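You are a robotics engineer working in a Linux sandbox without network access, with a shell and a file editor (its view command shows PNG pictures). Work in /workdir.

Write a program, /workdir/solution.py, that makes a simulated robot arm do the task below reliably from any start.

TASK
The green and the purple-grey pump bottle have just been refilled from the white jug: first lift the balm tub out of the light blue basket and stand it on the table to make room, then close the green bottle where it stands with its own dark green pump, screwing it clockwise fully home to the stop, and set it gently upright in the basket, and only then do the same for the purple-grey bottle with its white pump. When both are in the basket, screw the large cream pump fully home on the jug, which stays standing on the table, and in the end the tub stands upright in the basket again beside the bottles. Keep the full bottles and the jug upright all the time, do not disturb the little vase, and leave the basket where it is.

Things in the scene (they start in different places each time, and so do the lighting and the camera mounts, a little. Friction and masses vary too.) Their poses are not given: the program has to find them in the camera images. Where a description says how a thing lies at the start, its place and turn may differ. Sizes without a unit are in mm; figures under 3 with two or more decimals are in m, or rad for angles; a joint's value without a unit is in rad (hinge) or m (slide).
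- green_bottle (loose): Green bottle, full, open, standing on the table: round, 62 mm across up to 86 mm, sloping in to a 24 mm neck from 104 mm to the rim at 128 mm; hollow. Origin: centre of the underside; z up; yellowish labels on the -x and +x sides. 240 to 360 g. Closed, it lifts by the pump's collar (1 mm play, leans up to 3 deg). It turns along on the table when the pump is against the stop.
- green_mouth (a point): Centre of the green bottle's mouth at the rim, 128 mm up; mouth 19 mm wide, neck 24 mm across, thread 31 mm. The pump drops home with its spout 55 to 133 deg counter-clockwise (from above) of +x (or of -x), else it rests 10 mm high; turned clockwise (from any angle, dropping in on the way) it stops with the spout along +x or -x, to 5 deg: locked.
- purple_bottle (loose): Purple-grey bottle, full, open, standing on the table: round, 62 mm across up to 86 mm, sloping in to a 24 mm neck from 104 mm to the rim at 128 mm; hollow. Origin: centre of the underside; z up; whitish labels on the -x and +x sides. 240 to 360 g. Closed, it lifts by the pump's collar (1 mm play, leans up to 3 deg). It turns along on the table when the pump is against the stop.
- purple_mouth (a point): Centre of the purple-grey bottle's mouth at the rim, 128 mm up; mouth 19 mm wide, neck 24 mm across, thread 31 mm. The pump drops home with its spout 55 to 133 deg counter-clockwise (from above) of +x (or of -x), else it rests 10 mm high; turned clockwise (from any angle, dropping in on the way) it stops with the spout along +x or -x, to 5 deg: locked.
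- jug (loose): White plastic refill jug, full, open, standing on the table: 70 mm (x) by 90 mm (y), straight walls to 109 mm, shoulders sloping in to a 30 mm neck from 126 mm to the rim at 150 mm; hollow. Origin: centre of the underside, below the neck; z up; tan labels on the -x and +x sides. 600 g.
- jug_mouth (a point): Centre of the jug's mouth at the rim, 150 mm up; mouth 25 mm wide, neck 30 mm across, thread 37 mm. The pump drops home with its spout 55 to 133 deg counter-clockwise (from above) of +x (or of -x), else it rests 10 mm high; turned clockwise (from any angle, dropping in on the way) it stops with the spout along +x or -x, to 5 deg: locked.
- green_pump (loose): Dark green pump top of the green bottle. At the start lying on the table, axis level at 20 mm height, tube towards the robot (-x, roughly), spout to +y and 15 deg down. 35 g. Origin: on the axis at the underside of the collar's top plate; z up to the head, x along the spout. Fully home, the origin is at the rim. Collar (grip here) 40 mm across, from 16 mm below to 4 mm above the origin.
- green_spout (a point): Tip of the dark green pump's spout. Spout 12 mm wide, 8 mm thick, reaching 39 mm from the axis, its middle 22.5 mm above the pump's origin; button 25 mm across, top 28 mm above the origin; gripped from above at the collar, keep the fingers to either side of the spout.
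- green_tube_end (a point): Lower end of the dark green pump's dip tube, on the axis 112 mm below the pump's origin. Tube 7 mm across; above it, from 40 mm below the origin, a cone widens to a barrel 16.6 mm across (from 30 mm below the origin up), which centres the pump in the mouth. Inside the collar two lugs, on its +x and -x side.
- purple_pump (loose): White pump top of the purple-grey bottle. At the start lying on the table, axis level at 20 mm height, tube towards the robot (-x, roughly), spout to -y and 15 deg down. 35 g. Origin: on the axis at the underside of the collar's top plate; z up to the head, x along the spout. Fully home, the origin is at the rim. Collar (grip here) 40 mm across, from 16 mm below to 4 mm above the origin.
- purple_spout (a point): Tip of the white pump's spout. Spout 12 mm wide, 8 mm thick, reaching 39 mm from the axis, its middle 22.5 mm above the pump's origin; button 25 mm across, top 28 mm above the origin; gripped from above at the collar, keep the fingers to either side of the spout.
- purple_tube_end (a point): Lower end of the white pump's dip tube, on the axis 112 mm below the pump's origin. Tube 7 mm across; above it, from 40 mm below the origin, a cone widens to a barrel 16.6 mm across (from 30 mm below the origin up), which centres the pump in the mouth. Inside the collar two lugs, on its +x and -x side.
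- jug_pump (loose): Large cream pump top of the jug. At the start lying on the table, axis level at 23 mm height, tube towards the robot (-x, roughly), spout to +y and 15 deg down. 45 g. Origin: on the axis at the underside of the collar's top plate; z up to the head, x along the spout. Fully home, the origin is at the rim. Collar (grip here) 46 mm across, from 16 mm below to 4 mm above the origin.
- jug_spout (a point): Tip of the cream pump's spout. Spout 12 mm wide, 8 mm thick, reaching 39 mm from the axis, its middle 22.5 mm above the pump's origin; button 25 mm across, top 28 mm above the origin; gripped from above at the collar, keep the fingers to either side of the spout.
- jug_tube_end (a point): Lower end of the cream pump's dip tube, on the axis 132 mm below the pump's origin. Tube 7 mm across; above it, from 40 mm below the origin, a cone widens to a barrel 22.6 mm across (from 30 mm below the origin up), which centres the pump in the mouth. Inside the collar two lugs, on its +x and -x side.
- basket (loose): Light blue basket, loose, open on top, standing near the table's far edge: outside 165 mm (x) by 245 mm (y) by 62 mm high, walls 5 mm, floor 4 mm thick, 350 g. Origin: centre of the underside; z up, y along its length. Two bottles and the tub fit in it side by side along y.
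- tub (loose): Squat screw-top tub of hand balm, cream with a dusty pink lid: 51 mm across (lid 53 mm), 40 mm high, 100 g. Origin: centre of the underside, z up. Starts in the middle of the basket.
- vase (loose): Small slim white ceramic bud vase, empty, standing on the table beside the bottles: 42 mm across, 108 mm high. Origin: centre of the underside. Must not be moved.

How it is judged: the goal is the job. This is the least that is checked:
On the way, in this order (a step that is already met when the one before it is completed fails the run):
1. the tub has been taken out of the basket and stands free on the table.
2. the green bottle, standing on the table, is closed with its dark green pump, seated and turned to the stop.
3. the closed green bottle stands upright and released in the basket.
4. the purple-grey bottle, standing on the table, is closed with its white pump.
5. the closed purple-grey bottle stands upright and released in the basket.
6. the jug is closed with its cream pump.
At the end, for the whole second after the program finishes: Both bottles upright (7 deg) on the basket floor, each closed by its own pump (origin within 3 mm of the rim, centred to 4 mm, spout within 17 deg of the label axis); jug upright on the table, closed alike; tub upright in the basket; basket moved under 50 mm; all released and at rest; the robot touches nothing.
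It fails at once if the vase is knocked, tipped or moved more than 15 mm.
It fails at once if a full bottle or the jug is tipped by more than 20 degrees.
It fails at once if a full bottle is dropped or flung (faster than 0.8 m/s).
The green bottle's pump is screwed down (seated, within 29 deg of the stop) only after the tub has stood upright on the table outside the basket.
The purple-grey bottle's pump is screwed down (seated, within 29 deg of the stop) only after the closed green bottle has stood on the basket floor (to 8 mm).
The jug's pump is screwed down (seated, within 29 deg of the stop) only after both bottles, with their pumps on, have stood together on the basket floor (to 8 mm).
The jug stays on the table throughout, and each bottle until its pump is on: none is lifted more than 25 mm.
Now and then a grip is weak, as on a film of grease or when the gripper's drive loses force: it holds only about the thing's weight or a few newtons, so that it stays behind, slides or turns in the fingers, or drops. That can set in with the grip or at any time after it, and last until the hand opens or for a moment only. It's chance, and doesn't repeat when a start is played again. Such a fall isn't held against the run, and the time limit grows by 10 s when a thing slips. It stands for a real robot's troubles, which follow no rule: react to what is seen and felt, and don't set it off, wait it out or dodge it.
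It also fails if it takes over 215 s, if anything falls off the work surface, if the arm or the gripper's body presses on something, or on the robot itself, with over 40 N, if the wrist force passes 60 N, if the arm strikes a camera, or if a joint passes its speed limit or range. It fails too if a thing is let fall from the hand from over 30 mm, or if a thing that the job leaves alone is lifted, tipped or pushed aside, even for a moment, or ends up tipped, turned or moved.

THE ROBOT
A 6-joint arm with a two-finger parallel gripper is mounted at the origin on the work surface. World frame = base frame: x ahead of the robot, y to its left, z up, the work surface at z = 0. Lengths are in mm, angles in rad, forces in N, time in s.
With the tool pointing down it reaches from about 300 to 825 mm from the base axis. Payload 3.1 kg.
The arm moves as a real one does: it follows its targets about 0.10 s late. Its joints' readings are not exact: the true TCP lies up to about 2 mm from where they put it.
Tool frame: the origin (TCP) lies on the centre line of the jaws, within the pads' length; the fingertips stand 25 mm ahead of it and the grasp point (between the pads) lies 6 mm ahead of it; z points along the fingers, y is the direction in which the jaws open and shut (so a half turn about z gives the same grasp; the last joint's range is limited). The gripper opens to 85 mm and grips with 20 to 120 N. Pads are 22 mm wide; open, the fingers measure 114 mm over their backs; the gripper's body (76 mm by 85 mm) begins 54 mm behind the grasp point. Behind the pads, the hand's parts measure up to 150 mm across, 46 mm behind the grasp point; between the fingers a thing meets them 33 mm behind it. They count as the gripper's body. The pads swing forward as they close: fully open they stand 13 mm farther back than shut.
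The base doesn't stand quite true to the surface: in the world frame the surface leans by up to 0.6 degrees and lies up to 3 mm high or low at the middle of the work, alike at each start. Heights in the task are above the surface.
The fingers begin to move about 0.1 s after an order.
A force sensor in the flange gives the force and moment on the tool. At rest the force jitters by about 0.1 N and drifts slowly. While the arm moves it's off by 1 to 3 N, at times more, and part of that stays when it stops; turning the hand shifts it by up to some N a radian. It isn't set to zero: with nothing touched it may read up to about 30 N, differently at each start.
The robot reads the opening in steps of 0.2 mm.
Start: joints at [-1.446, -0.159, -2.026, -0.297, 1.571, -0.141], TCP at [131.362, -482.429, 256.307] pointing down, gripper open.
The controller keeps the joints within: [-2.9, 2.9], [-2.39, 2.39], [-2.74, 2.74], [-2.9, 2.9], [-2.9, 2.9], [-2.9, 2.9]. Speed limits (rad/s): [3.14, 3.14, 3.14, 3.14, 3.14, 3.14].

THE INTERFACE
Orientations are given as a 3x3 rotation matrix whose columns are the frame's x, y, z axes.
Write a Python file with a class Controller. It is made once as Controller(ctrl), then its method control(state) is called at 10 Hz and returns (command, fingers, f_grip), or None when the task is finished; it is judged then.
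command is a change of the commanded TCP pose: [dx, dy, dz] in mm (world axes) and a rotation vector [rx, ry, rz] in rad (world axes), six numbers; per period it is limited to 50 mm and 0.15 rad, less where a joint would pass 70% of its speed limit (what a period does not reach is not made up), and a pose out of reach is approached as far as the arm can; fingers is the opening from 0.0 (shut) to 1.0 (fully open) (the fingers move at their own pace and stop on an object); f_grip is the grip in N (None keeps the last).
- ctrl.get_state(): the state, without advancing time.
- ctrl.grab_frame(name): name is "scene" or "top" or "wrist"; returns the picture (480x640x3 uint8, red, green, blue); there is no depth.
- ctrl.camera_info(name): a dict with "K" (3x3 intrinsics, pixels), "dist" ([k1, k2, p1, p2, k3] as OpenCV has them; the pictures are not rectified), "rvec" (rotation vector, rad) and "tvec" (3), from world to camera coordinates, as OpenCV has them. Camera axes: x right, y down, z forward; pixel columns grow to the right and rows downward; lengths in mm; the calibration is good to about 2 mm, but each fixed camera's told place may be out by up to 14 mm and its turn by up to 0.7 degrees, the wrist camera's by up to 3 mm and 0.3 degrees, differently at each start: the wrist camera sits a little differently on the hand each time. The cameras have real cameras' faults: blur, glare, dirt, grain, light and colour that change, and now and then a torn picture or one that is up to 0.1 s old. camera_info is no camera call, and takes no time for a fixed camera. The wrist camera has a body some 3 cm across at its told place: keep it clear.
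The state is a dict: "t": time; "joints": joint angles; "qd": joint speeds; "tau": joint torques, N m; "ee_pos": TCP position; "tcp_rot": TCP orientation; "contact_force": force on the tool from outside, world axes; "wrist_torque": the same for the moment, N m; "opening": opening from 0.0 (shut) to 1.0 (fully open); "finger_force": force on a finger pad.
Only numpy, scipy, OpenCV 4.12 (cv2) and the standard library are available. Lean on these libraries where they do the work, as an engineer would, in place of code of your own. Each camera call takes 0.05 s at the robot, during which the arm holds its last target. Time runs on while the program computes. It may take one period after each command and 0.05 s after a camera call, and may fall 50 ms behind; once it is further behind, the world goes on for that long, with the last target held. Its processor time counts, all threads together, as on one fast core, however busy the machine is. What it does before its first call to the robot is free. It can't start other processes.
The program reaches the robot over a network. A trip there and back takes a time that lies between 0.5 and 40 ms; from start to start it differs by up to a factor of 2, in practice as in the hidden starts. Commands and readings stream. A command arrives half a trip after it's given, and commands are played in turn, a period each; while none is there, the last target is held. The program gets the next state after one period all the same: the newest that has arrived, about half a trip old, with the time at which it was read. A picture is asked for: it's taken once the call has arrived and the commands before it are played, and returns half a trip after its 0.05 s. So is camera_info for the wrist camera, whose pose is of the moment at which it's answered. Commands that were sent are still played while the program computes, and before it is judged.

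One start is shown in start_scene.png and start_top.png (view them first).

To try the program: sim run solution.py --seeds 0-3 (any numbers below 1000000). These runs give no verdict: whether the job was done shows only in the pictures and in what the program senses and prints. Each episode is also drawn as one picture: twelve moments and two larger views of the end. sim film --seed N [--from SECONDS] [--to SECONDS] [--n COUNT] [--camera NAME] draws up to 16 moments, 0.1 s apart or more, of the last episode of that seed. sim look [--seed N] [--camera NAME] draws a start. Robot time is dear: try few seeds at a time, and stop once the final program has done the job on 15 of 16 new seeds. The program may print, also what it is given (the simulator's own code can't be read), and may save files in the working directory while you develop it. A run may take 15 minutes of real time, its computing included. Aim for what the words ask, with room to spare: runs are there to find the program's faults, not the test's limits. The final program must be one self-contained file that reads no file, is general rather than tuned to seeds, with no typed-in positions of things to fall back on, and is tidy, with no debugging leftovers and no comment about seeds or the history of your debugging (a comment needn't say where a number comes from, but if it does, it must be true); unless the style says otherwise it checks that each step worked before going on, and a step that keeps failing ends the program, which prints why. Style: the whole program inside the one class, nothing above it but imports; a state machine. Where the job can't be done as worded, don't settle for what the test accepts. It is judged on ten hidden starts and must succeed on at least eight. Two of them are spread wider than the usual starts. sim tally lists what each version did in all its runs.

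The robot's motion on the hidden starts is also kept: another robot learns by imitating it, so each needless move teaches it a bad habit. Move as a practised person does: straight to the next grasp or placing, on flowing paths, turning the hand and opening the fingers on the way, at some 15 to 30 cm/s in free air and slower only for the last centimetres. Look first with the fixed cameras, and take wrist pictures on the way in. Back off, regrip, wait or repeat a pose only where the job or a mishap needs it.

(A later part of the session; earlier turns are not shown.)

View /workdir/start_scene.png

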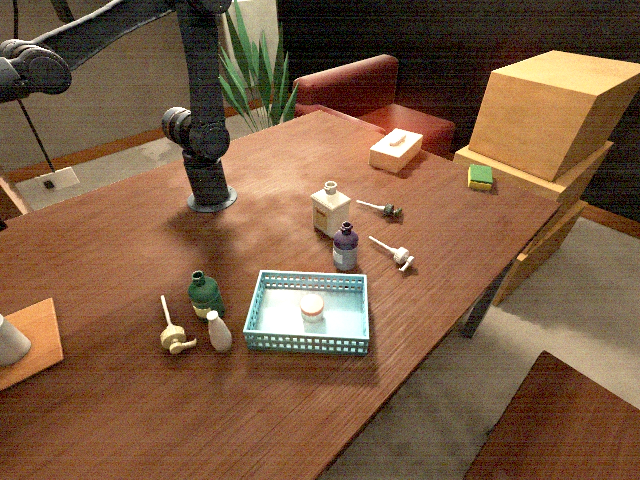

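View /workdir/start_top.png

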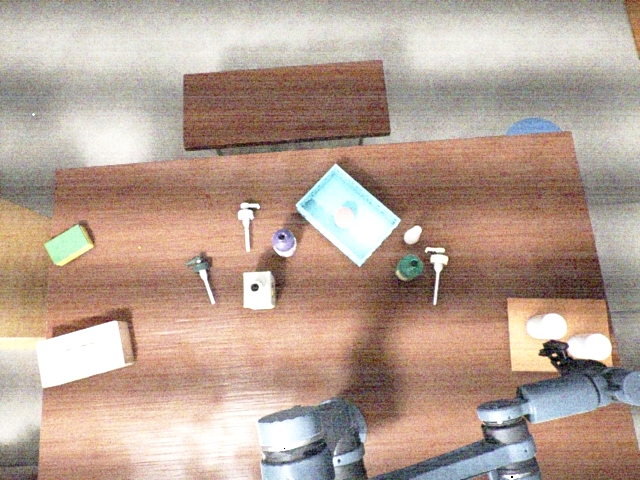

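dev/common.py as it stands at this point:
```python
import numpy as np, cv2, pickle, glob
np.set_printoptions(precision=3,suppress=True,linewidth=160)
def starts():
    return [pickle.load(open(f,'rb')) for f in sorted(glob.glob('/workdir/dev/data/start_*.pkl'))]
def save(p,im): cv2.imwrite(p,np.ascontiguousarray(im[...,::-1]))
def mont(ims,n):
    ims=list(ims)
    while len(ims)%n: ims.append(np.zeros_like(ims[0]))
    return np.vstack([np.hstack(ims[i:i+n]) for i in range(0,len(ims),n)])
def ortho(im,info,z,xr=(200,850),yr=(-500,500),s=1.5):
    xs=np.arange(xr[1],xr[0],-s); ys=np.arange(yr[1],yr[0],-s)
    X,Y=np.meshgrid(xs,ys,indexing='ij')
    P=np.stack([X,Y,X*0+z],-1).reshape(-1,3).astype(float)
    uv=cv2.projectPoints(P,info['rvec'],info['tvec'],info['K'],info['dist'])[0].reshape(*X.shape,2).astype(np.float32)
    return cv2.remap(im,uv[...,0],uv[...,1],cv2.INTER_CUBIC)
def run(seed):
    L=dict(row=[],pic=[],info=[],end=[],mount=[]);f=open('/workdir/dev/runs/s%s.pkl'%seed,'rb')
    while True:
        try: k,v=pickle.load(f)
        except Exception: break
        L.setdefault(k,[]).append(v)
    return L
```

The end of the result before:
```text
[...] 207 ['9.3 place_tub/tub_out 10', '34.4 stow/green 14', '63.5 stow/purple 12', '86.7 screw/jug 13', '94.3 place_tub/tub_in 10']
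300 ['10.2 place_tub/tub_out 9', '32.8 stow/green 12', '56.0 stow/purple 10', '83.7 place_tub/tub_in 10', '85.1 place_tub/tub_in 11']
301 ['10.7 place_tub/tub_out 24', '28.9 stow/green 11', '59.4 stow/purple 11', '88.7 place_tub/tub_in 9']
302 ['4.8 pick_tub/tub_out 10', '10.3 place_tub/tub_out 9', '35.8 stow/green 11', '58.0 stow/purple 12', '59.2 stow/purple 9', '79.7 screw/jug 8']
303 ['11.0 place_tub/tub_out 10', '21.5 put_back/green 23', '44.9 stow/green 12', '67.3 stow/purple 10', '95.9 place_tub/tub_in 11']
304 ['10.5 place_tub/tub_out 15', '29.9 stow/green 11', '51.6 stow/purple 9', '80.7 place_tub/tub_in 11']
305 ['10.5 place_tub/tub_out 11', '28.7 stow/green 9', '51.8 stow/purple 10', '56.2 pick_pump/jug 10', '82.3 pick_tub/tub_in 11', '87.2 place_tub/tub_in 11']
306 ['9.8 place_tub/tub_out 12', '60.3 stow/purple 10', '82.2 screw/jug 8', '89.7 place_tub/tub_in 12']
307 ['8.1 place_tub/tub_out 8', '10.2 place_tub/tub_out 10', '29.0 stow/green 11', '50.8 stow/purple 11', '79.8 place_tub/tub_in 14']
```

```bash
cd /workdir/dev; python3 - <<'E'
from common import *
for s,a,b in((301,9.6,11.4),(304,28.8,30.4),(304,79.6,81.2),(302,4.4,5.1),(305,55.8,56.5),(305,81.8,82.6),(300,83.2,84)):
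    print(s)
    for r in run(s)['row']:
        if a<r['st']['t']<b: print('  %.1f'%r['st']['t'],r['state'],r['pose'][:3].round(1),np.round(r['st']['ee_pos'],1),np.round(r['st']['contact_force'],1),round(r['st']['opening']*85,1))
E
```

```text
301
  9.7 place_tub [430.  100.   49.8] [430.7 102.1  66.9] [ 0.2 -8.2  3.6] 51.8
  9.8 place_tub [430.  100.   45.5] [431.  102.1  60.4] [ 0.6 -7.9  4.4] 51.8
  9.9 place_tub [430. 100.  43.] [430.7 102.1  53.8] [ 0.4 -7.7  4.2] 51.8
  10.0 place_tub [430. 100.  42.] [430.1 102.   48.1] [ 0.9 -7.7  3.7] 51.8
  10.1 place_tub [430.  100.   41.9] [429.9 101.6  44.5] [-0.6 -8.3  3.8] 51.8
  10.2 place_tub [430. 100.  41.] [429.9 101.   42.7] [-0.2 -7.6  4. ] 51.8
  10.3 place_tub [430.  100.   40.1] [430.  100.6  42.2] [-0.1 -7.4  4.1] 51.8
  10.4 place_tub [430.  100.   39.2] [430.1 100.2  41.4] [ 0.2 -7.3  4.4] 51.8
  10.5 place_tub [430.  100.   38.3] [430.  100.1  40.4] [-0.3 -7.6  4.3] 51.8
  10.6 place_tub [430.  100.   37.4] [430.  100.   39.4] [-0.2 -7.5  4.4] 51.8
  10.7 place_tub [430.  100.   38.3] [430.6 100.   39.3] [-8.5 -8.3 17.8] 51.8
  10.8 place_tub [430.  100.   38.3] [431.  100.   39.2] [-12.8  -8.5  24. ] 51.8
  10.9 place_tub [430.  100.   38.3] [430.5  99.4  38.4] [ 0.  -8.5  5.1] 60.0
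  11.0 pick_pump [430.  100.   39.7] [430.5  99.5  38.5] [ 0.1 -8.4  4.4] 67.7
  11.1 pick_pump [430. 100.  44.] [430.5  99.5  38.4] [ 0.6 -8.3  4.6] 67.9
  11.2 pick_pump [430.  100.   52.7] [429.1  99.4  37.5] [ 0.2 -8.5  4.1] 59.8
  11.3 pick_pump [432.2 101.7  63.3] [428.7  99.4  41.2] [ 0.1 -8.6  4. ] 56.0
  11.4 pick_pump [438.8 106.9  73.4] [427.7  99.3  48.3] [ 0.9 -7.6  4.9] 56.0
304
  28.9 screw [ 564.5 -121.5  132.4] [ 565.  -121.8  133.6] [ 2.6 -0.6  2.8] 39.1
  29.0 screw [ 564.5 -121.5  132.4] [ 565.  -121.8  133.6] [ 2.5 -1.1  3.8] 39.1
  29.1 screw [ 564.5 -121.5  132.4] [ 565.1 -121.8  133.5] [ 1.6 -0.5  5.3] 39.1
  29.2 stow [ 564.5 -121.5  133.1] [ 565.1 -121.8  133.5] [ 1.7 -0.5  6.7] 39.1
  29.4 stow [ 564.5 -121.5  135.1] [ 565.1 -121.8  133.5] [ 1.3 -0.5  7.7] 39.1
  29.6 stow [ 564.5 -121.5  139.1] [ 565.1 -121.8  133.5] [ 1.4 -0.4  7.6] 39.1
  29.6 stow [ 564.5 -121.5  144.7] [ 565.1 -121.8  133.5] [ 3.3 -0.9  8. ] 39.1
  29.8 stow [ 564.5 -121.5  152. ] [ 563.5 -121.3  133.9] [ 4.7 -1.7  5.4] 39.1
  29.9 stow [ 564.5 -121.5  161.1] [ 560.9 -120.4  135.3] [ 2.2 -0.9 -3. ] 39.1
  29.9 stow [ 564.5 -121.5  173.5] [ 561.1 -120.4  143. ] [ 2.5 -1.1 -3. ] 39.1
  30.1 stow [ 565.6 -120.1  188.3] [ 562.8 -121.   155.3] [ 2.2 -0.2 -2.4] 39.1
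  30.1 stow [ 569.5 -114.8  203.1] [ 563.3 -121.2  168.1] [ 2.6 -0.7 -2.7] 39.1
  30.3 stow [ 578.  -103.3  213.6] [ 565.1 -121.7  187.8] [ 3.  -1.4 -2.3] 39.1
304
  79.6 place_tub [541.1  77.9  55.6] [540.8  76.2  71.5] [ 6.1 -3.7  0.5] 51.8
  79.7 place_tub [541.1  77.9  50.8] [541.3  76.4  64.2] [ 6.6 -3.2  0.2] 51.8
  79.8 place_tub [541.1  77.9  47.5] [541.3  77.1  57.8] [ 6.1 -2.4  0.7] 51.8
  79.9 place_tub [541.1  77.9  46. ] [541.2  77.5  52.4] [ 5.6 -2.6  0.4] 51.8
  80.0 place_tub [541.1  77.9  45.6] [541.1  77.8  48.5] [ 6.2 -2.1  0.5] 51.8
  80.1 place_tub [541.1  77.9  44.7] [541.   78.   46.5] [ 5.9 -2.7  0.2] 51.8
  80.2 place_tub [541.1  77.9  43.8] [541.1  78.   45.8] [ 5.9 -2.5 -0. ] 51.8
  80.3 place_tub [541.1  77.9  42.9] [541.2  78.   45.1] [ 6.  -2.4  0.4] 51.8
  80.4 place_tub [541.1  77.9  42. ] [541.3  78.   44.2] [ 6.  -2.5  0.5] 51.8
  80.5 place_tub [541.1  77.9  41.1] [541.4  78.   43.3] [ 6.1 -2.6  0.5] 51.8
  80.6 place_tub [541.1  77.9  42. ] [541.6  78.   43. ] [ 3.  -2.4  7.1] 51.8
  80.7 place_tub [541.1  77.9  42. ] [542.   78.   42.9] [ 1.5 -1.6 10.8] 51.8
  80.8 place_tub [541.1  77.9  42. ] [541.2  77.7  41.9] [ 5.3 -2.8  0.6] 60.0
  80.9 finish [541.1  77.9  44.1] [541.2  77.7  41.9] [ 5.8 -2.7  0.7] 67.7
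  81.0 finish [541.1  77.9  50.4] [541.4  77.7  42.1] [ 5.7 -2.1  1.4] 67.9
  81.1 finish [541.1  77.9  63. ] [540.1  77.7  41.3] [ 5.8 -1.9  0.6] 67.9
302
  4.5 pick_tub [593.  -32.9 233.7] [550.1 -71.  232.6] [-6.5  8.7  2.4] 71.9
  4.5 pick_tub [605.7 -20.5 233.1] [569.3 -52.6 231.7] [-7.   8.7  2.5] 71.9
  4.7 pick_tub [612.  -14.4 232.8] [586.9 -35.7 231.3] [-5.8  9.4  1.8] 71.9
  4.8 pick_tub [614.1 -12.3 232.7] [600.7 -21.1 231.3] [-6.8  8.9  1.8] 71.9
  4.8 pick_tub [614.1 -12.3 232.7] [608.7  -8.3 231.2] [-5.5 18.8  2.4] 71.9
  5.0 pick_tub [614.1 -12.3 232.7] [612.3  -9.2 231.9] [-6.6  9.3  1.4] 71.9
  5.0 pick_tub [614.1 -12.3 232.7] [613.4  -9.8 232.3] [-6.9  9.9  1.7] 71.9
305
  55.8 pick_pump [614.  134.2 180.5] [610.8 133.4 143. ] [-8.8 -8.  10.8] 62.1
  55.9 pick_pump [614.1 137.7 195.7] [612.3 133.5 157.8] [-8.4 -7.8 11.8] 62.1
  56.0 pick_pump [614.1 146.2 204.7] [612.6 133.6 173.4] [-9.8 -8.  11.5] 62.1
  56.1 pick_pump [614.2 160.3 204.4] [613.5 134.5 189. ] [-8.6 -7.6 12.5] 62.1
  56.2 pick_pump [614.3 177.9 197.5] [614.8 136.8 200. ] [ -7.5 -16.4  11.4] 62.1
  56.3 pick_pump [614.4 197.  187.8] [615.6 150.8 206.8] [-9.1 -8.9 13.2] 62.1
  56.4 pick_pump [614.6 216.1 178. ] [615.7 167.3 201.6] [-9.2 -8.7 12. ] 62.1
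305
  81.9 pick_tub [570.  -81.8 183.6] [529.8 -32.1 193.4] [-9.  -7.2 11.8] 71.9
  82.0 pick_tub [583.4 -96.6 173.8] [547.9 -51.7 189.6] [-8.  -6.8 11.6] 71.9
  82.1 pick_tub [ 591.4 -105.6  157.3] [565.  -70.6 184.5] [-7.6 -6.7 12.2] 71.9
  82.2 pick_tub [ 594.8 -109.3  137.8] [579.  -88.  175.8] [-7.5 -6.4 13.5] 71.9
  82.3 pick_tub [ 595.5 -110.1  120.9] [ 587.2 -103.8  161. ] [ -9.9 -17.1  13.1] 71.9
  82.4 pick_tub [ 595.5 -110.1  112. ] [ 592.7 -107.   142.8] [-7.3 -6.7 11.4] 71.9
  82.5 pick_tub [ 595.5 -110.1  109.1] [ 596.4 -110.4  129. ] [-7.8 -7.2 12.4] 71.9
  82.6 pick_tub [ 595.5 -110.1  109.1] [ 596.4 -110.5  117.6] [-8.4 -6.8 12.1] 71.9
300
  83.3 place_tub [645.2  34.2 140. ] [638.2  95.1 133.1] [-9.5  1.2  0.3] 51.8
  83.4 place_tub [647.    9.9 137.4] [640.6  70.4 136.7] [-9.3  2.  -0.7] 51.8
  83.5 place_tub [648.4  -8.9 129.3] [642.7  43.5 136.8] [-9.6  0.6 -1.6] 51.8
  83.6 place_tub [649.1 -19.1 113.8] [644.3  16.9 136.7] [-9.9 -0.2  0.9] 51.8
  83.7 place_tub [649.4 -23.   95.5] [646.8  -8.7 130.9] [-10.8  -8.3   0.3] 51.8
  83.8 place_tub [649.4 -23.4  79.8] [650.4 -18.4 119.3] [-10.    0.9  -0.5] 51.8
  83.9 place_tub [649.4 -23.4  69.3] [650.9 -23.3 101.7] [-10.4   1.1  -0.2] 51.8
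  84.0 place_tub [649.4 -23.4  62.3] [650.7 -24.1  85.5] [-10.3   0.7  -1.3] 51.8
```

```bash
cd /workdir; python3 -m pyflakes solution.py; awk 'length>128 {print NR}' solution.py; grep -n "#" solution.py | grep -v "# ---"; sed -n 326,500p solution.py; sed -n '/def _still_in_place/,$p' solution.py
```

```text
19:    PICKS = {"tub": "pick_tub", "pump": "pick_pump", "bottle": "regrip"}  # the state that takes hold of each kind
22:    # The arm, and the surface in its frame (z = a + b x + c y, measured by touching it).
30:    YAWS = np.radians(np.arange(0, 180, 5))  # trial directions of a bottle's labels
31:    AROUND = np.radians(np.arange(0, 360, 10))  # trial headings of the hand
34:    # A pump drops home with its spout 55 to 133 deg counter-clockwise of the stop.
36:    FULL_TURN = np.radians(140)  # takes a seated pump to the stop from wherever it dropped in
37:    PROUD = 10.0  # how high a pump rests outside these angles
38:    TOP_GRIP = 7.0  # the TCP's height over a pump's origin when it is gripped from above
40:    # Speeds in mm/s and rad/s.
44:    # The least match at which a thing counts as seen by the wrist camera.
47:    # Weights on log red, green and blue that make a surface stand out from what lies behind it.
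77:                self.pose = np.array(self.START_POSE)  # the arm starts a little below its first target
155:        if not (yield from self._look(pump, 24)) and self.lost is not pump:  # else it has just been found from above
241:        # Resting high it leans, and it would bind in the neck if it were not let go to stand up straight.
601:        blocks = [(0, 0, 0, 0, 0, 55, 290)]  # the robot's own base
695:        wall = (80, 55) if vessel.kind == "jug" else (80, 38) if np.ptp(vessel.votes) > 3 else (36, 38)  # unread labels as well
822:        # Resting high costs an extra step; the edges of the opening, where the pump may catch, cost more.
            print(f"Done at {self.now['t']:.1f} s")
            return "done"
        self.jobs, self.lost = ["tub_in"], tub
        return self._retry("find", "cannot see the tub in the basket")

    # ------------------------------------------------------------------ moving, feeling and gripping

    def _force(self):
        return np.array(self.now["contact_force"])

    def _gap(self):
        return self.now["opening"] * self.STROKE

    def _slipped(self):
        return abs(self._gap() - self.held.gap) > 3.5

    def _weak(self):
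        return self.now["finger_force"] < 0.6 * self.GRIP

    def _pushing(self, limit):
        """A guard that trips once something pushes the tool up."""
        rest = self._force()[2]
        return lambda: self._force()[2] - rest > limit

    def _follow(self, legs, guard=None):
        """Move through (pose, speed) legs with rounded corners; True if the guard stopped the move."""
        for pose in self._trajectory(self.pose, legs):
            yield pose
            if guard and guard():
                return True
        return False

    def _travel(self, legs, guard=None):
        """Leave the present grasp, go to the first leg's pose along a free route, then follow the other legs."""
        way_out, self.way_out = self.way_out, []
        route = self._route(way_out[-1][0] if way_out else self.pose, legs[0][0])
        return (yield from self._follow(way_out + route + legs[1:], guard))

    def _reach(self, grasp, straight):
        """Go in to a grasp, the last stretch along the fingers; if something is met, back off and return True."""
        hover, rest = self.pose, self._force()
        legs = [(self._backed(grasp, straight), self.FAST), (self._backed(grasp, 14), self.NEAR), (grasp, self.SLOW)]
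        if (yield from self._follow(legs, lambda: np.linalg.norm(self._force() - rest) > 9)):
            yield self._backed(self.pose, 12)
            yield from self._follow([(self._backed(grasp, straight), self.NEAR), (hover, self.NEAR)])
            return True
        return False

    def _settle(self):
        """Let the arm come to rest; if it is free and has not got to its target, go on from where it is."""
        yield self.pose
        for _ in range(5):
            yield self.pose
            if np.abs(self.now["qd"]).max() < 0.04:
                reached = self._poses(self.now["ee_pos"], self.now["tcp_rot"])[0]
                if np.linalg.norm(reached[:3] - self.pose[:3]) > 7:
                    self.pose = self.sent = reached
                return

    def _grasp(self, thing, size):
        """Close the fingers. Returns "firm", or else "weak" or "missed" after opening them again."""
        before, self.width = self.width, 0.0
        for k in range(15):
            gap = self._gap()
            if k < 2:
                self.unloaded = self._force()[2]
            yield self.pose
            if k > 1 and abs(self._gap() - gap) < 0.5 and gap < before - 2:
                break
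        result = "missed" if abs(self._gap() - size) > 4 else "weak" if self._weak() else "firm"
        if result == "firm":
            self._hold(thing)
            self.way_out = [(self._raised(self.pose, 30), self.NEAR * 0.7)]
        else:
            yield from self._release(before)
        return result

    def _hold(self, thing):
        rot, pos = self._frame(thing)
        tool = self._rotations([self.pose])[0]
        self.held = SimpleNamespace(thing=thing, rot=tool.T @ rot, pos=tool.T @ (pos - self.pose[:3]), gap=self._gap(),
                                    origin=self.pose, lifted=False)

    def _held_frame(self):
        tool = self.now["tcp_rot"]
        return tool @ self.held.rot, self.now["ee_pos"] + tool @ self.held.pos

    def _release(self, width):
        """Take the pressure off, and open the fingers."""
        self.held, self.width, self.grip = None, width, self.GRIP
        eased = self.pose + np.r_[0, 0, np.clip(self.now["ee_pos"][2] - self.pose[2] - 1, 0, 6), 0, 0, 0]
        for _ in range(12):
            yield eased
            if self._gap() > min(width - 5, 70):
                break
        self.way_out = [(self._backed(self.pose, 40), self.NEAR)]

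    def _deliver(self, goal, floor):
        """Carry the held thing over the goal, lower it until the floor is felt, and let go; returns the next state."""
        thing, forces = self.held.thing, []

        def over(pose):
            return np.linalg.norm(self.now["ee_pos"][:2] - pose[:2]) < 8

        def interrupted():
            forces.append(self._force()[2])
            if thing.kind == "bottle" and not self.held.lifted and self.now["ee_pos"][2] > self.held.origin[2] + 24:
                self.held.lifted = self._comes_along(thing)
                return not self.held.lifted
            touched = over(goal) and len(forces) > 8 and forces[-1] - np.median(forces[-8:]) > 4.5
            return touched or self._slipped() or (self._weak() and over(self.held.origin))

        legs = [(self._raised(goal, 35), self.FAST), (self._raised(goal, 3), self.SLOW)]
        felt = yield from self._travel(legs, interrupted)
        if not felt:
            limit = np.median(forces[-5:]) + 1.8
            felt = yield from self._follow([(self._raised(goal, -4), self.CREEP)], lambda: self._force()[2] > limit)
        height = self.now["ee_pos"][2] - goal[2]
        if not over(goal) or (self._slipped() and height > 10):
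            return "slipped"
        if height > 26:
            self.way_out = [(self._raised(self.pose, 30), self.NEAR)]
            return self._retry("put_back", f"the {thing.name} met something {height:.0f} mm over its place")
        rot, pos = self._held_frame()
        self._place(thing, pos[:2], self._heading(rot), floor)
        sure = felt and not self._slipped()
        yield from self._release(self.held.gap + 16)
        if sure:
            return self._next_job()
        self.lost = thing
        return self._retry("find", f"the {thing.name} was not felt to touch down")

    def _place(self, thing, pos, yaw, floor):
        thing.floor = floor
        for moved in (t for t in self.things.values() if t is thing or t.on is thing):
            moved.pos, moved.yaw = pos, yaw

    def _feed(self, start, pump, lowest):
        """Lower the pump into the mouth, yielding to sideways forces; returns the height over the rim that it gets to."""
        top = pump.tube + 12
        heights = (6, 7, 14, 19, 42, 62, top - 42, top - 18, top - 4, top)
        speeds = (20, 11, 11, 40, 50, 140, 140, 50, 50, 25)
        rest, shift, stalled, waits = self._force(), np.zeros(3), 0, 0
        while waits < 2:
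            height, push = top + shift[2], self._force() - rest
            stalled += push[2] > 3
            on_cone = 14 < height < 50
            if self._slipped() or (push[2] > 3 and (height <= 14 or stalled >= (14 if on_cone else 2))):
                return top + self.now["ee_pos"][2] - start[2]
            aside = np.linalg.norm(push[:2])
            if 46 < height < top - 4:
                shift[:2] += 0.25 * np.clip(start[:2] - self.now["ee_pos"][:2], -2, 2)
            elif height < 46 and aside > 1.2:
                shift[:2] += push[:2] / aside * min(0.4 * (aside - 1.2), 0.8)
            speed = min(np.interp(height, heights, speeds), 20 if stalled and on_cone else np.inf)
            shift[2] -= speed * np.clip(1.6 - push[2] / 2.5, -0.4, 1) * self.PERIOD
            shift = np.clip(shift, (-9, -9, lowest - top), 9)
            waits += top + shift[2] <= lowest + 1e-6
            yield self._shifted(start, shift)
        return lowest

    def _turn_home(self, vessel, pump):
        """Turn the gripped pump under light pressure, as far as is left and as the wrist and the grip allow."""
        pose, level, rate = self.pose, self.pose[2], 0.0
        pump.left = self._turn_left(vessel, pump)
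        while pump.left > 1e-3 and pose[5] < self.SPIN_LIMIT and not (self._slipped() or self._weak()):
            sink = np.clip(0.09 * (2.5 - self._force()[2] + self.unloaded), -0.4, 0.3)
            rate = min(1.25, rate + 0.4, np.sqrt(5 * pump.left) + 0.1)
            step = min(rate * self.PERIOD, pump.left, self.SPIN_LIMIT + 0.03 - pose[5])
            pump.left -= step
            pose = np.r_[pose[:2], np.clip(pose[2] - sink, level - 3, level + 1.5), pose[3:5], pose[5] + step]
            yield pose

    # ------------------------------------------------------------------ kinematics

    def _still_in_place(self, view):
        """Whether the pump is seen as it was gripped, and not clearly better turned or shifted in the fingers."""
        pump, tool, (rot, pos) = self.held.thing, self.now["tcp_rot"], self._held_frame()
        model, plane, turns = self._variant(pump, 0), tool.T[[2, 0]], np.radians([-2, 0, 2])
        as_gripped = self._search(view, model, rot, pos, plane, 3.0, 0.5, turns, 1.2)[0]
        moved = max(self._search(view, model, turned, pos + 6 * (turned - rot)[:, 2], plane, 9.0, 0.75, turns, 1.2)[0]
                    for turned in self._turn(tool[:, 1], np.radians(np.arange(-18, 19, 6))) @ rot)
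        return as_gripped > max(0.12, moved - (0.035 if pump.misses or self.grip > self.GRIP else 0.11))

    def _comes_along(self, bottle):
        """Whether the bottle is seen to hang from its pump as that is lifted; if not, the pump is to be turned again."""
        pump, view = self._pair()[1], self._wrist_view()
        rot, pos = self._held_frame()
        view = self._behind(view, [corners @ rot.T + pos + self.UP * bottle.rim for corners, _ in pump.parts[2:]])
        body = SimpleNamespace(parts=bottle.parts[:2], marks=())
        hanging, standing = (self._search(view, body, rot, pos - self.UP * drop, self.FLAT, 4.0, 1.0, [0.0], 1.5)[0]
                             for drop in (0, pos[2] - self._frame(bottle)[1][2]))
        if standing > hanging + 0.08:
            pump.locked, pump.left = False, self.FULL_TURN
        return pump.locked

    def _spout_heading(self, view, pump, origin, spread):
        """The direction in which the spout of an upright pump is seen, within a spread about the believed one."""
        head = self._variant(pump, 2)
        origin = origin + self._search(view, head, np.eye(3), origin, self.FLAT, 3.5, 0.5, [0.0], 1.2)[1]
        spout = SimpleNamespace(parts=[(pump.parts[4][0], None), (self._box((0, 39), (-5.8, 5.8), (21, 25)), "any")], marks=())
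        turns = np.arange(-spread, spread + 0.01, np.radians(4))
        shifts = self._grid(self.FLAT, 0.7, 0.7)
        outlines = [self._outline(view, spout, rot, origin, 110) for rot in self._turn(self.UP, pump.yaw + turns)]
        scores = [self._match(view, outline, shifts, 1.5).max() for outline in outlines] + 0.1 * np.exp(-(turns / 0.25) ** 2)
        return pump.yaw + turns[np.argmax(scores)] * (max(scores) > 0.22)

    def _jug_heading(self, view, jug):
        """The direction in which the jug's labels are seen; in doubt, one near the believed direction."""
        yaws = np.radians(np.arange(0, 180, 6))
        shifts = self._grid(self.FLAT, 4.0, 1.0)
        outlines = [self._outline(view, jug, *self._frame(jug, yaw=yaw), 80) for yaw in yaws]
        scores = [self._match(view, outline, shifts, 2.5).max() for outline in outlines]
        yaw = yaws[np.argmax(scores + 0.08 * (np.abs(self._half_turn(yaws - jug.yaw)) < 0.3))]
        turns = np.radians(np.arange(-4, 5))
        return yaw + self._search(view, jug, *self._frame(jug, yaw=yaw), self.FLAT, 4.0, 0.5, turns, 1.0)[2]

    def _read_closure(self, vessel, pump):
        """Measure the vessel's place, and the height and heading of the pump on it; False if the pump is not made out."""
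        view = self._wrist_view()
        collar = self._lathe((-18, pump.collar + 3), (4, pump.collar + 3)) + self._frame(pump)[1]
        below = self._behind(view, self._solids(pump)[2:] + [collar])
        if vessel.kind == "jug":
            vessel.yaw = self._jug_heading(below, vessel)
        shifts = self._grid(self.FLAT, 9.0, 0.75)
        body = self._match(below, self._outline(below, vessel, *self._frame(vessel), 110), shifts, 1.2)
        head, fits = self._variant(pump, 2), []
        trust = 0.5 if pump.locked else 0.1 if pump.undisturbed else 0.03
        for proud in (0.0, self.PROUD):
            outline = self._outline(view, head, np.eye(3), self._mouth(vessel) + self.UP * (proud - 1.5), 110)
            top = self._match(view, outline, shifts, 1.2)
            loose = cv2.dilate(top.reshape(25, 25), np.ones((3, 3), np.uint8)).ravel()
            total = body + (top + loose) / 2 + trust * (proud == vessel.proud)
            fits.append((total.max(), proud, total.argmax(), loose[total.argmax()]))
        _, proud, k, seen = max(fits)
        if body[k] > 0.2:
            vessel.pos = pump.pos = vessel.pos + shifts[k, :2]
        if seen < 0.15:
            return False
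        vessel.proud = proud
        pump.yaw = self._spout_heading(view, pump, self._frame(pump)[1], np.radians(24 if pump.undisturbed else 48))
        return True

    def _lock_fault(self, vessel, pump):
        """Why the gripped pump cannot be taken as locked, if there is a reason; notes how far it is still to be turned."""
        view = self._wrist_view()
        rot, origin = self._held_frame()
        vessel.pos = pump.pos = self.now["ee_pos"][:2]
        pump.yaw = self._heading(rot)
        behind = self._spout_heading(view, pump, origin, np.radians(48)) - pump.yaw
        pump.yaw += behind
        if self._slipped() or self._weak() or behind > np.radians(14):
            pump.left = min(pump.left + max(behind, 0) + np.radians(25), self.FULL_TURN)
            return f"the {pump.name} slipped in the fingers"
        if pump.left > 1e-3:
            return f"the {pump.name} needs more than one turn of the wrist"
        below = self._behind(view, self._solids(pump)[2:])
        if vessel.kind == "jug":
            vessel.yaw = self._jug_heading(below, vessel)
            in_line = abs(self._half_turn(pump.yaw - vessel.yaw)) < np.radians(10)
        else:
            vessel.votes = self._label_votes(below, vessel, vessel.pos)
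            aligned = np.abs(self._half_turn(pump.yaw - self.YAWS)) < np.radians(10)
            in_line = vessel.votes[aligned].max() > vessel.votes.max() - 0.3 - 0.3 * pump.doubts
            pump.left, pump.doubts = np.radians(75), pump.doubts + (not in_line)
        return None if in_line else f"the {pump.name} is not in line with the label"
```

```bash
cd /workdir; cp solution.py dev/v10.py; md5sum solution.py; sim run solution.py --seeds 312,314,500-505 2>&1 | tee dev/final1.txt | grep -v printed:
```

```text
38b76b85cb17e9d2c41638b5c28af3fc  solution.py
seed 312: ran (91.48 s, 1.94 s of it while the program computed)
  peaks (forces smoothed over 0.04 s; joint_speed as a share of its limit): {'wrist_N': 15.73, 'joint_speed': 0.55}
    49.9 s, screw: the purple_pump slipped in the fingers; going on with regrip
    53.2 s, screw: the purple_pump slipped in the fingers; going on with regrip
    Done at 90.2 s
seed 314: ran (123.2 s, 2.22 s of it while the program computed)
  peaks (forces smoothed over 0.04 s; joint_speed as a share of its limit): {'wrist_N': 11.64, 'joint_speed': 0.52}
    8.5 s, slipped: the tub slipped in the fingers; going on with put_back
    20.9 s, slipped: the green_pump stayed behind; going on with pick_pump
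    37.3 s, screw: the green_pump slipped in the fingers; going on with regrip
    48.3 s, pick_pump: cannot see the purple_pump; going on with find
    56.5 s, carry_pump: the purple_pump has moved in the fingers; going on with put_back
    62.9 s, pick_pump: cannot see the purple_pump; going on with find
    109.6 s, pick_tub: cannot see the tub; going on with find
    112.7 s, pick_tub: cannot see the tub; going on with find
    Done at 121.9 s
seed 500: ran (84.15 s, 1.81 s of it while the program computed)
  peaks (forces smoothed over 0.04 s; joint_speed as a share of its limit): {'wrist_N': 11.58, 'joint_speed': 0.55}
    Done at 82.8 s
seed 501: ran (90.11 s, 2.13 s of it while the program computed)
  peaks (forces smoothed over 0.04 s; joint_speed as a share of its limit): {'wrist_N': 10.24, 'joint_speed': 0.55}
    51.6 s, seat: the purple_pump needs a fresh grip; going on with regrip
    Done at 88.8 s
seed 502: ran (82.01 s, 1.25 s of it while the program computed)
  peaks (forces smoothed over 0.04 s; joint_speed as a share of its limit): {'wrist_N': 15.98, 'joint_speed': 0.51}
    Done at 80.7 s
seed 503: ran (80.42 s, 1.22 s of it while the program computed)
  peaks (forces smoothed over 0.04 s; joint_speed as a share of its limit): {'wrist_N': 8.77, 'joint_speed': 0.47}
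    Done at 79.1 s
seed 504: ran (83.99 s, 1.63 s of it while the program computed)
  peaks (forces smoothed over 0.04 s; joint_speed as a share of its limit): {'wrist_N': 9.83, 'joint_speed': 0.51}
    Done at 82.7 s
seed 505: ran (95.7 s, 1.38 s of it while the program computed)
  peaks (forces smoothed over 0.04 s; joint_speed as a share of its limit): {'wrist_N': 14.65, 'joint_speed': 0.56}
    16.7 s, carry_pump: the green_pump has moved in the fingers; going on with put_back
    35.2 s, screw: the green_pump slipped in the fingers; going on with regrip
    Done at 94.4 s
seed 312 drawn, picture: /workdir/pics/film_136_312.png
seed 314 drawn, picture: /workdir/pics/film_136_314.png
seed 500 drawn, picture: /workdir/pics/film_136_500.png
seed 501 drawn, picture: /workdir/pics/film_136_501.png
seed 502 drawn, picture: /workdir/pics/film_136_502.png
seed 503 drawn, picture: /workdir/pics/film_136_503.png
seed 504 drawn, picture: /workdir/pics/film_136_504.png
seed 505 drawn, picture: /workdir/pics/film_136_505.png
8 run
```

Call bash:
```json
{"restart": true}
```

```bash
cd /workdir; md5sum solution.py dev/v10.py; python3 -m pyflakes solution.py; grep -c "dbg\|pickle\|open(" solution.py; timeout 20 sim tally | tail -25
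(timeout 540 sim run solution.py --seeds 506-509 > dev/final2.txt 2>&1 &) 
python3 - <<'E'
import cv2,numpy as np
T=[]
for s in (312,314,500,501,502,503,504,505):
    im=cv2.imread('pics/film_136_%d.png'%s)
    t=np.hstack([cv2.resize(im[450:675,900:1200],(440,330),interpolation=cv2.INTER_CUBIC),cv2.resize(im[675:1125,600:1200],(440,330))])
    cv2.putText(t,str(s),(5,45),0,.9,(0,255,255),2);T.append(t)
cv2.imwrite('dev/a.png',np.vstack([np.hstack(T[i:i+2]) for i in range(0,8,2)]))
E
```

View /workdir/dev/a.png

```text
38b76b85cb17e9d2c41638b5c28af3fc  solution.py
38b76b85cb17e9d2c41638b5c28af3fc  dev/v10.py
0
versions 1-4: 33 runs
version 5, dev/logged.py: 1 runs, on seeds 2; peak wrist force 58 N, highest fall 4 mm, largest shift of a thing to be left alone 3 mm
version 6, dev/logged.py: 4 runs, on seeds 0-3; peak wrist force 15 N, highest fall 4 mm, largest shift of a thing to be left alone 0 mm
version 7, dev/logged.py: 4 runs, on seeds 0-1,4-5; peak wrist force 18 N, highest fall 50 mm, largest shift of a thing to be left alone 30 mm
version 8, dev/logged.py: 4 runs, on seeds 0-1,4-5; peak wrist force 44 N, highest fall 60 mm, largest shift of a thing to be left alone 0 mm
version 9, dev/logged.py: 4 runs, on seeds 0-1,5-6; peak wrist force 15 N, highest fall 4 mm, largest shift of a thing to be left alone 0 mm
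version 10, dev/logged.py: 6 runs, on seeds 100-105; peak wrist force 21 N, highest fall 4 mm, largest shift of a thing to be left alone 0 mm
version 11, dev/logged.py: 6 runs, on seeds 100,106-110; peak wrist force 16 N, highest fall 4 mm, largest shift of a thing to be left alone 0 mm
version 12, dev/logged.py: 8 runs, on seeds 200-207; peak wrist force 20 N, highest fall 4 mm, largest shift of a thing to be left alone 0 mm
version 13, dev/logged.py: 8 runs, on seeds 300-307; peak wrist force 22 N, highest fall 4 mm, largest shift of a thing to be left alone 0 mm
version 14, solution.py: 8 runs, on seeds 308-315; peak wrist force 29 N, highest fall 4 mm, largest shift of a thing to be left alone 0 mm
version 15, dev/probe3.py: 42 runs, on seeds 312,314,400-439; peak wrist force 1 N, highest fall 0 mm, largest shift of a thing to be left alone 0 mm
version 16, solution.py as it stands: 8 runs, on seeds 312,314,500-505; peak wrist force 16 N, highest fall 4 mm, largest shift of a thing to be left alone 0 mm
```

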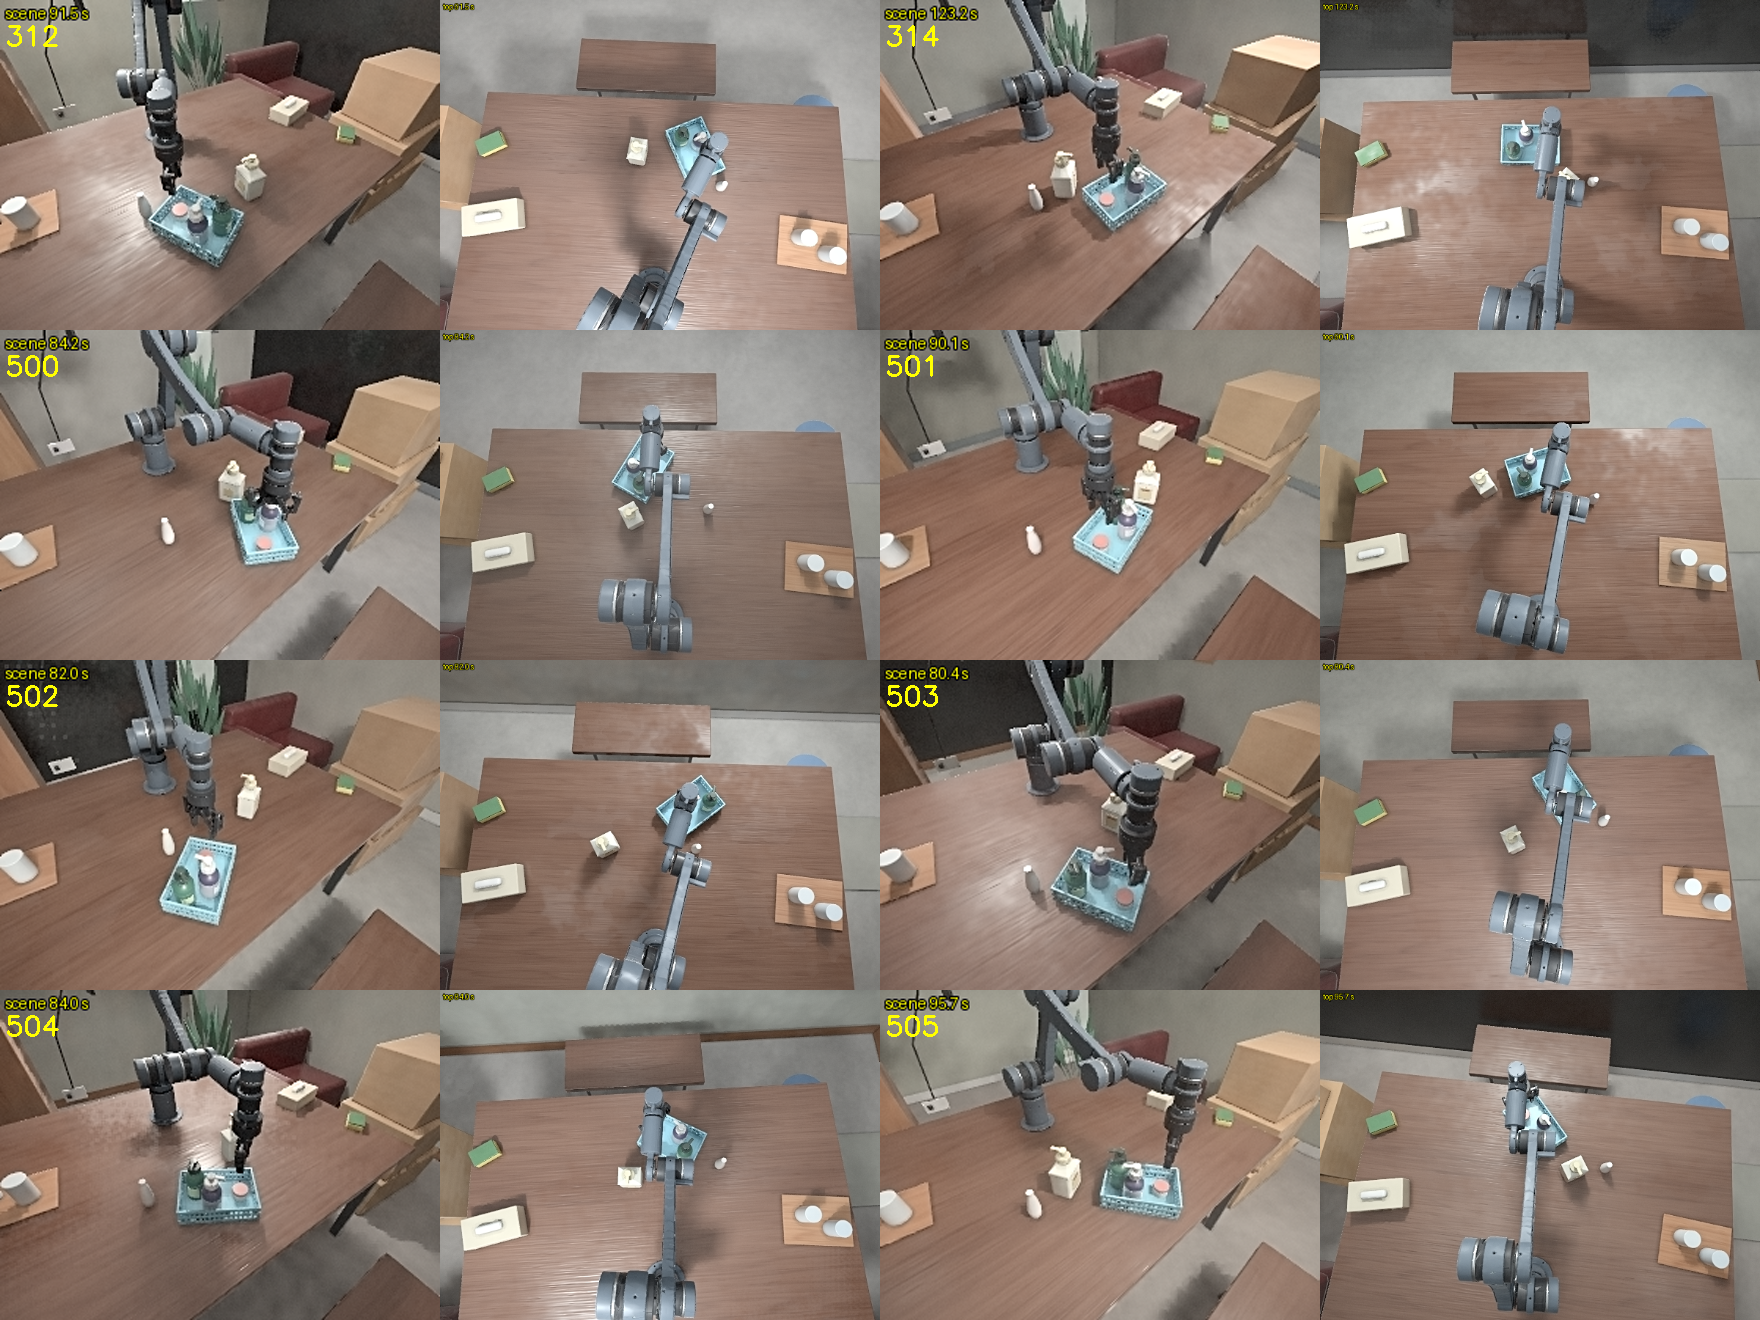

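```bash
cd /workdir; for i in $(seq 1 105); do grep -q "^4 run" dev/final2.txt && break; pgrep -f "sim run" >/dev/null || break; sleep 5; done; grep -v printed: dev/final2.txt; timeout 15 sim tally | tail -1
python3 - <<'E'
import cv2,numpy as np,re
T=[]
for s,p in re.findall(r'seed (\d+) drawn, picture: (\S+)',open('dev/final2.txt').read()):
    im=cv2.imread(p)
    t=np.hstack([cv2.resize(im[450:675,900:1200],(600,450),interpolation=cv2.INTER_CUBIC),im[675:1125,:1200]])
    cv2.putText(t,s,(5,55),0,.9,(0,255,255),2);T.append(t)
cv2.imwrite('dev/b.png',np.vstack(T) if T else np.zeros((50,50,3),np.uint8))
E
```

View /workdir/dev/b.png

```text
seed 506: ran (96.51 s, 1.62 s of it while the program computed)
  peaks (forces smoothed over 0.04 s; joint_speed as a share of its limit): {'wrist_N': 7.29, 'joint_speed': 0.51}
    16.8 s, carry_pump: the green_pump has moved in the fingers; going on with put_back
    23.2 s, pick_pump: cannot see the green_pump; going on with find
    Done at 95.2 s
seed 507: ran (84.83 s, 2.07 s of it while the program computed)
  peaks (forces smoothed over 0.04 s; joint_speed as a share of its limit): {'wrist_N': 7.73, 'joint_speed': 0.57}
    71.3 s, screw: the jug_pump slipped in the fingers; going on with regrip
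    Done at 83.5 s
seed 508: ran (80.18 s, 1.66 s of it while the program computed)
  peaks (forces smoothed over 0.04 s; joint_speed as a share of its limit): {'wrist_N': 12.83, 'joint_speed': 0.56}
    Done at 78.9 s
seed 509: ran (83.7 s, 1.98 s of it while the program computed)
  peaks (forces smoothed over 0.04 s; joint_speed as a share of its limit): {'wrist_N': 8.33, 'joint_speed': 0.56}
    Done at 82.4 s
seed 506 drawn, picture: /workdir/pics/film_140_506.png
seed 507 drawn, picture: /workdir/pics/film_140_507.png
seed 508 drawn, picture: /workdir/pics/film_140_508.png
seed 509 drawn, picture: /workdir/pics/film_140_509.png
4 run
version 16, solution.py as it stands: 12 runs, on seeds 312,314,500-509; peak wrist force 16 N, highest fall 4 mm, largest shift of a thing to be left alone 0 mm
```

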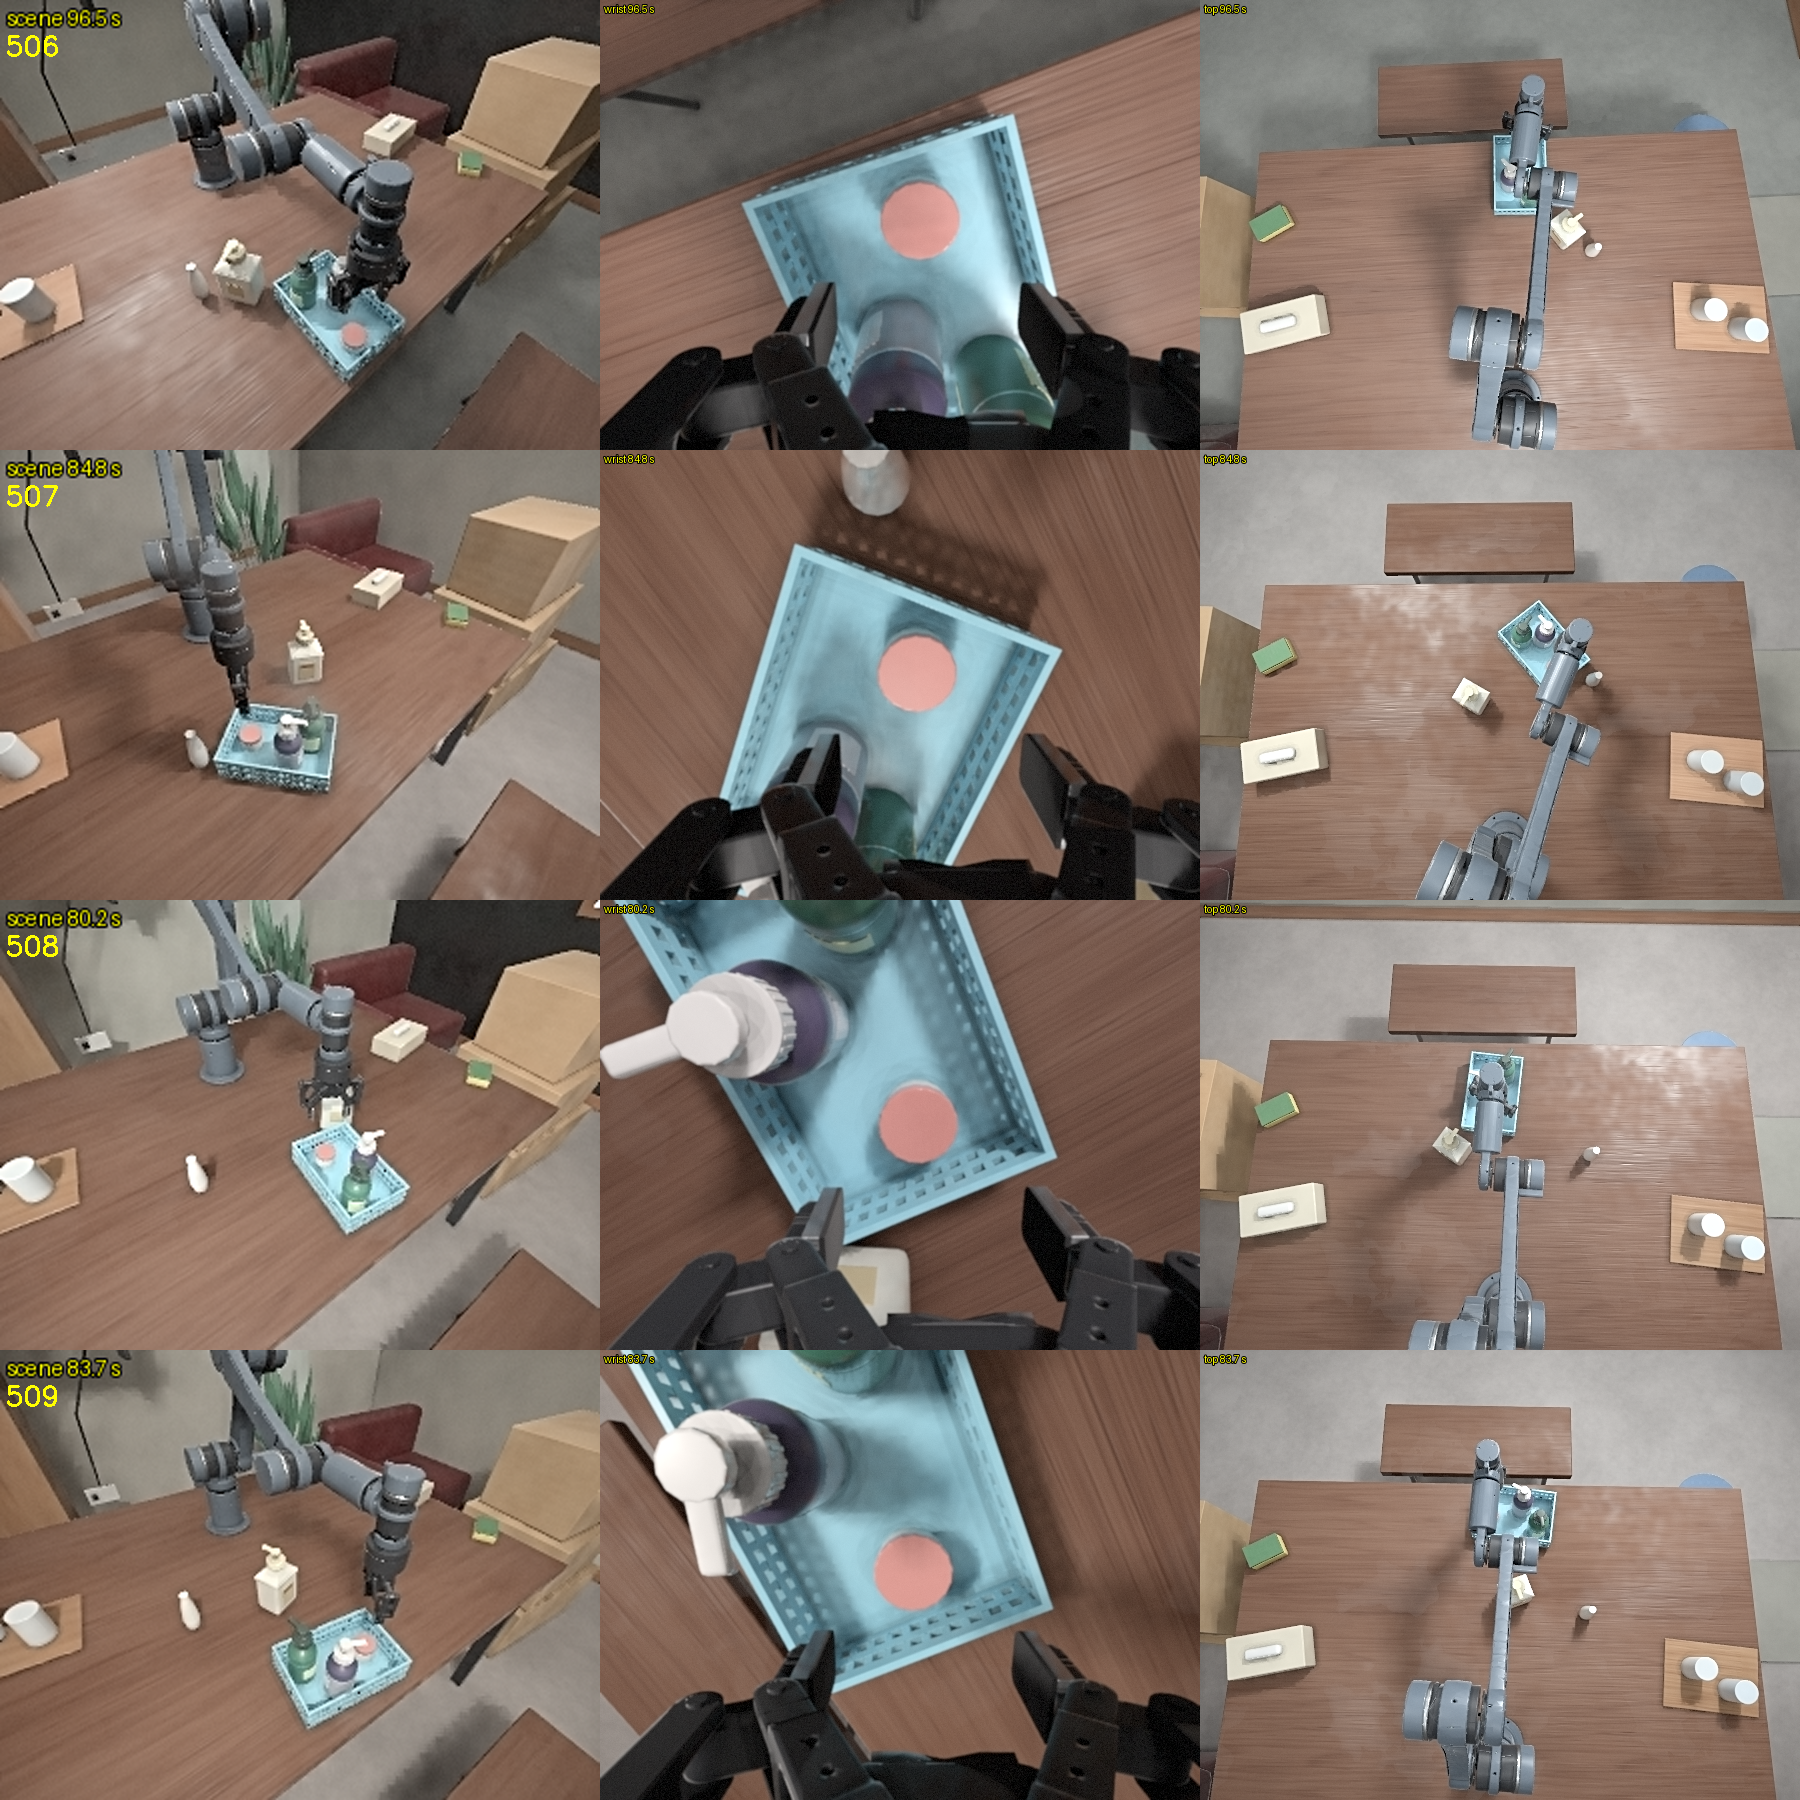

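Call bash:
```json
{"restart": true}
```

```bash
cd /workdir && md5sum solution.py dev/v10.py && python3 -c "import ast;t=ast.parse(open('solution.py').read());print([type(n).__name__ for n in t.body])"; grep -nE "imwrite|open\(|seed|np\.save" solution.py | head
```

```text
38b76b85cb17e9d2c41638b5c28af3fc  solution.py
38b76b85cb17e9d2c41638b5c28af3fc  dev/v10.py
['ImportFrom', 'ImportFrom', 'Import', 'Import', 'ImportFrom', 'ClassDef']
```

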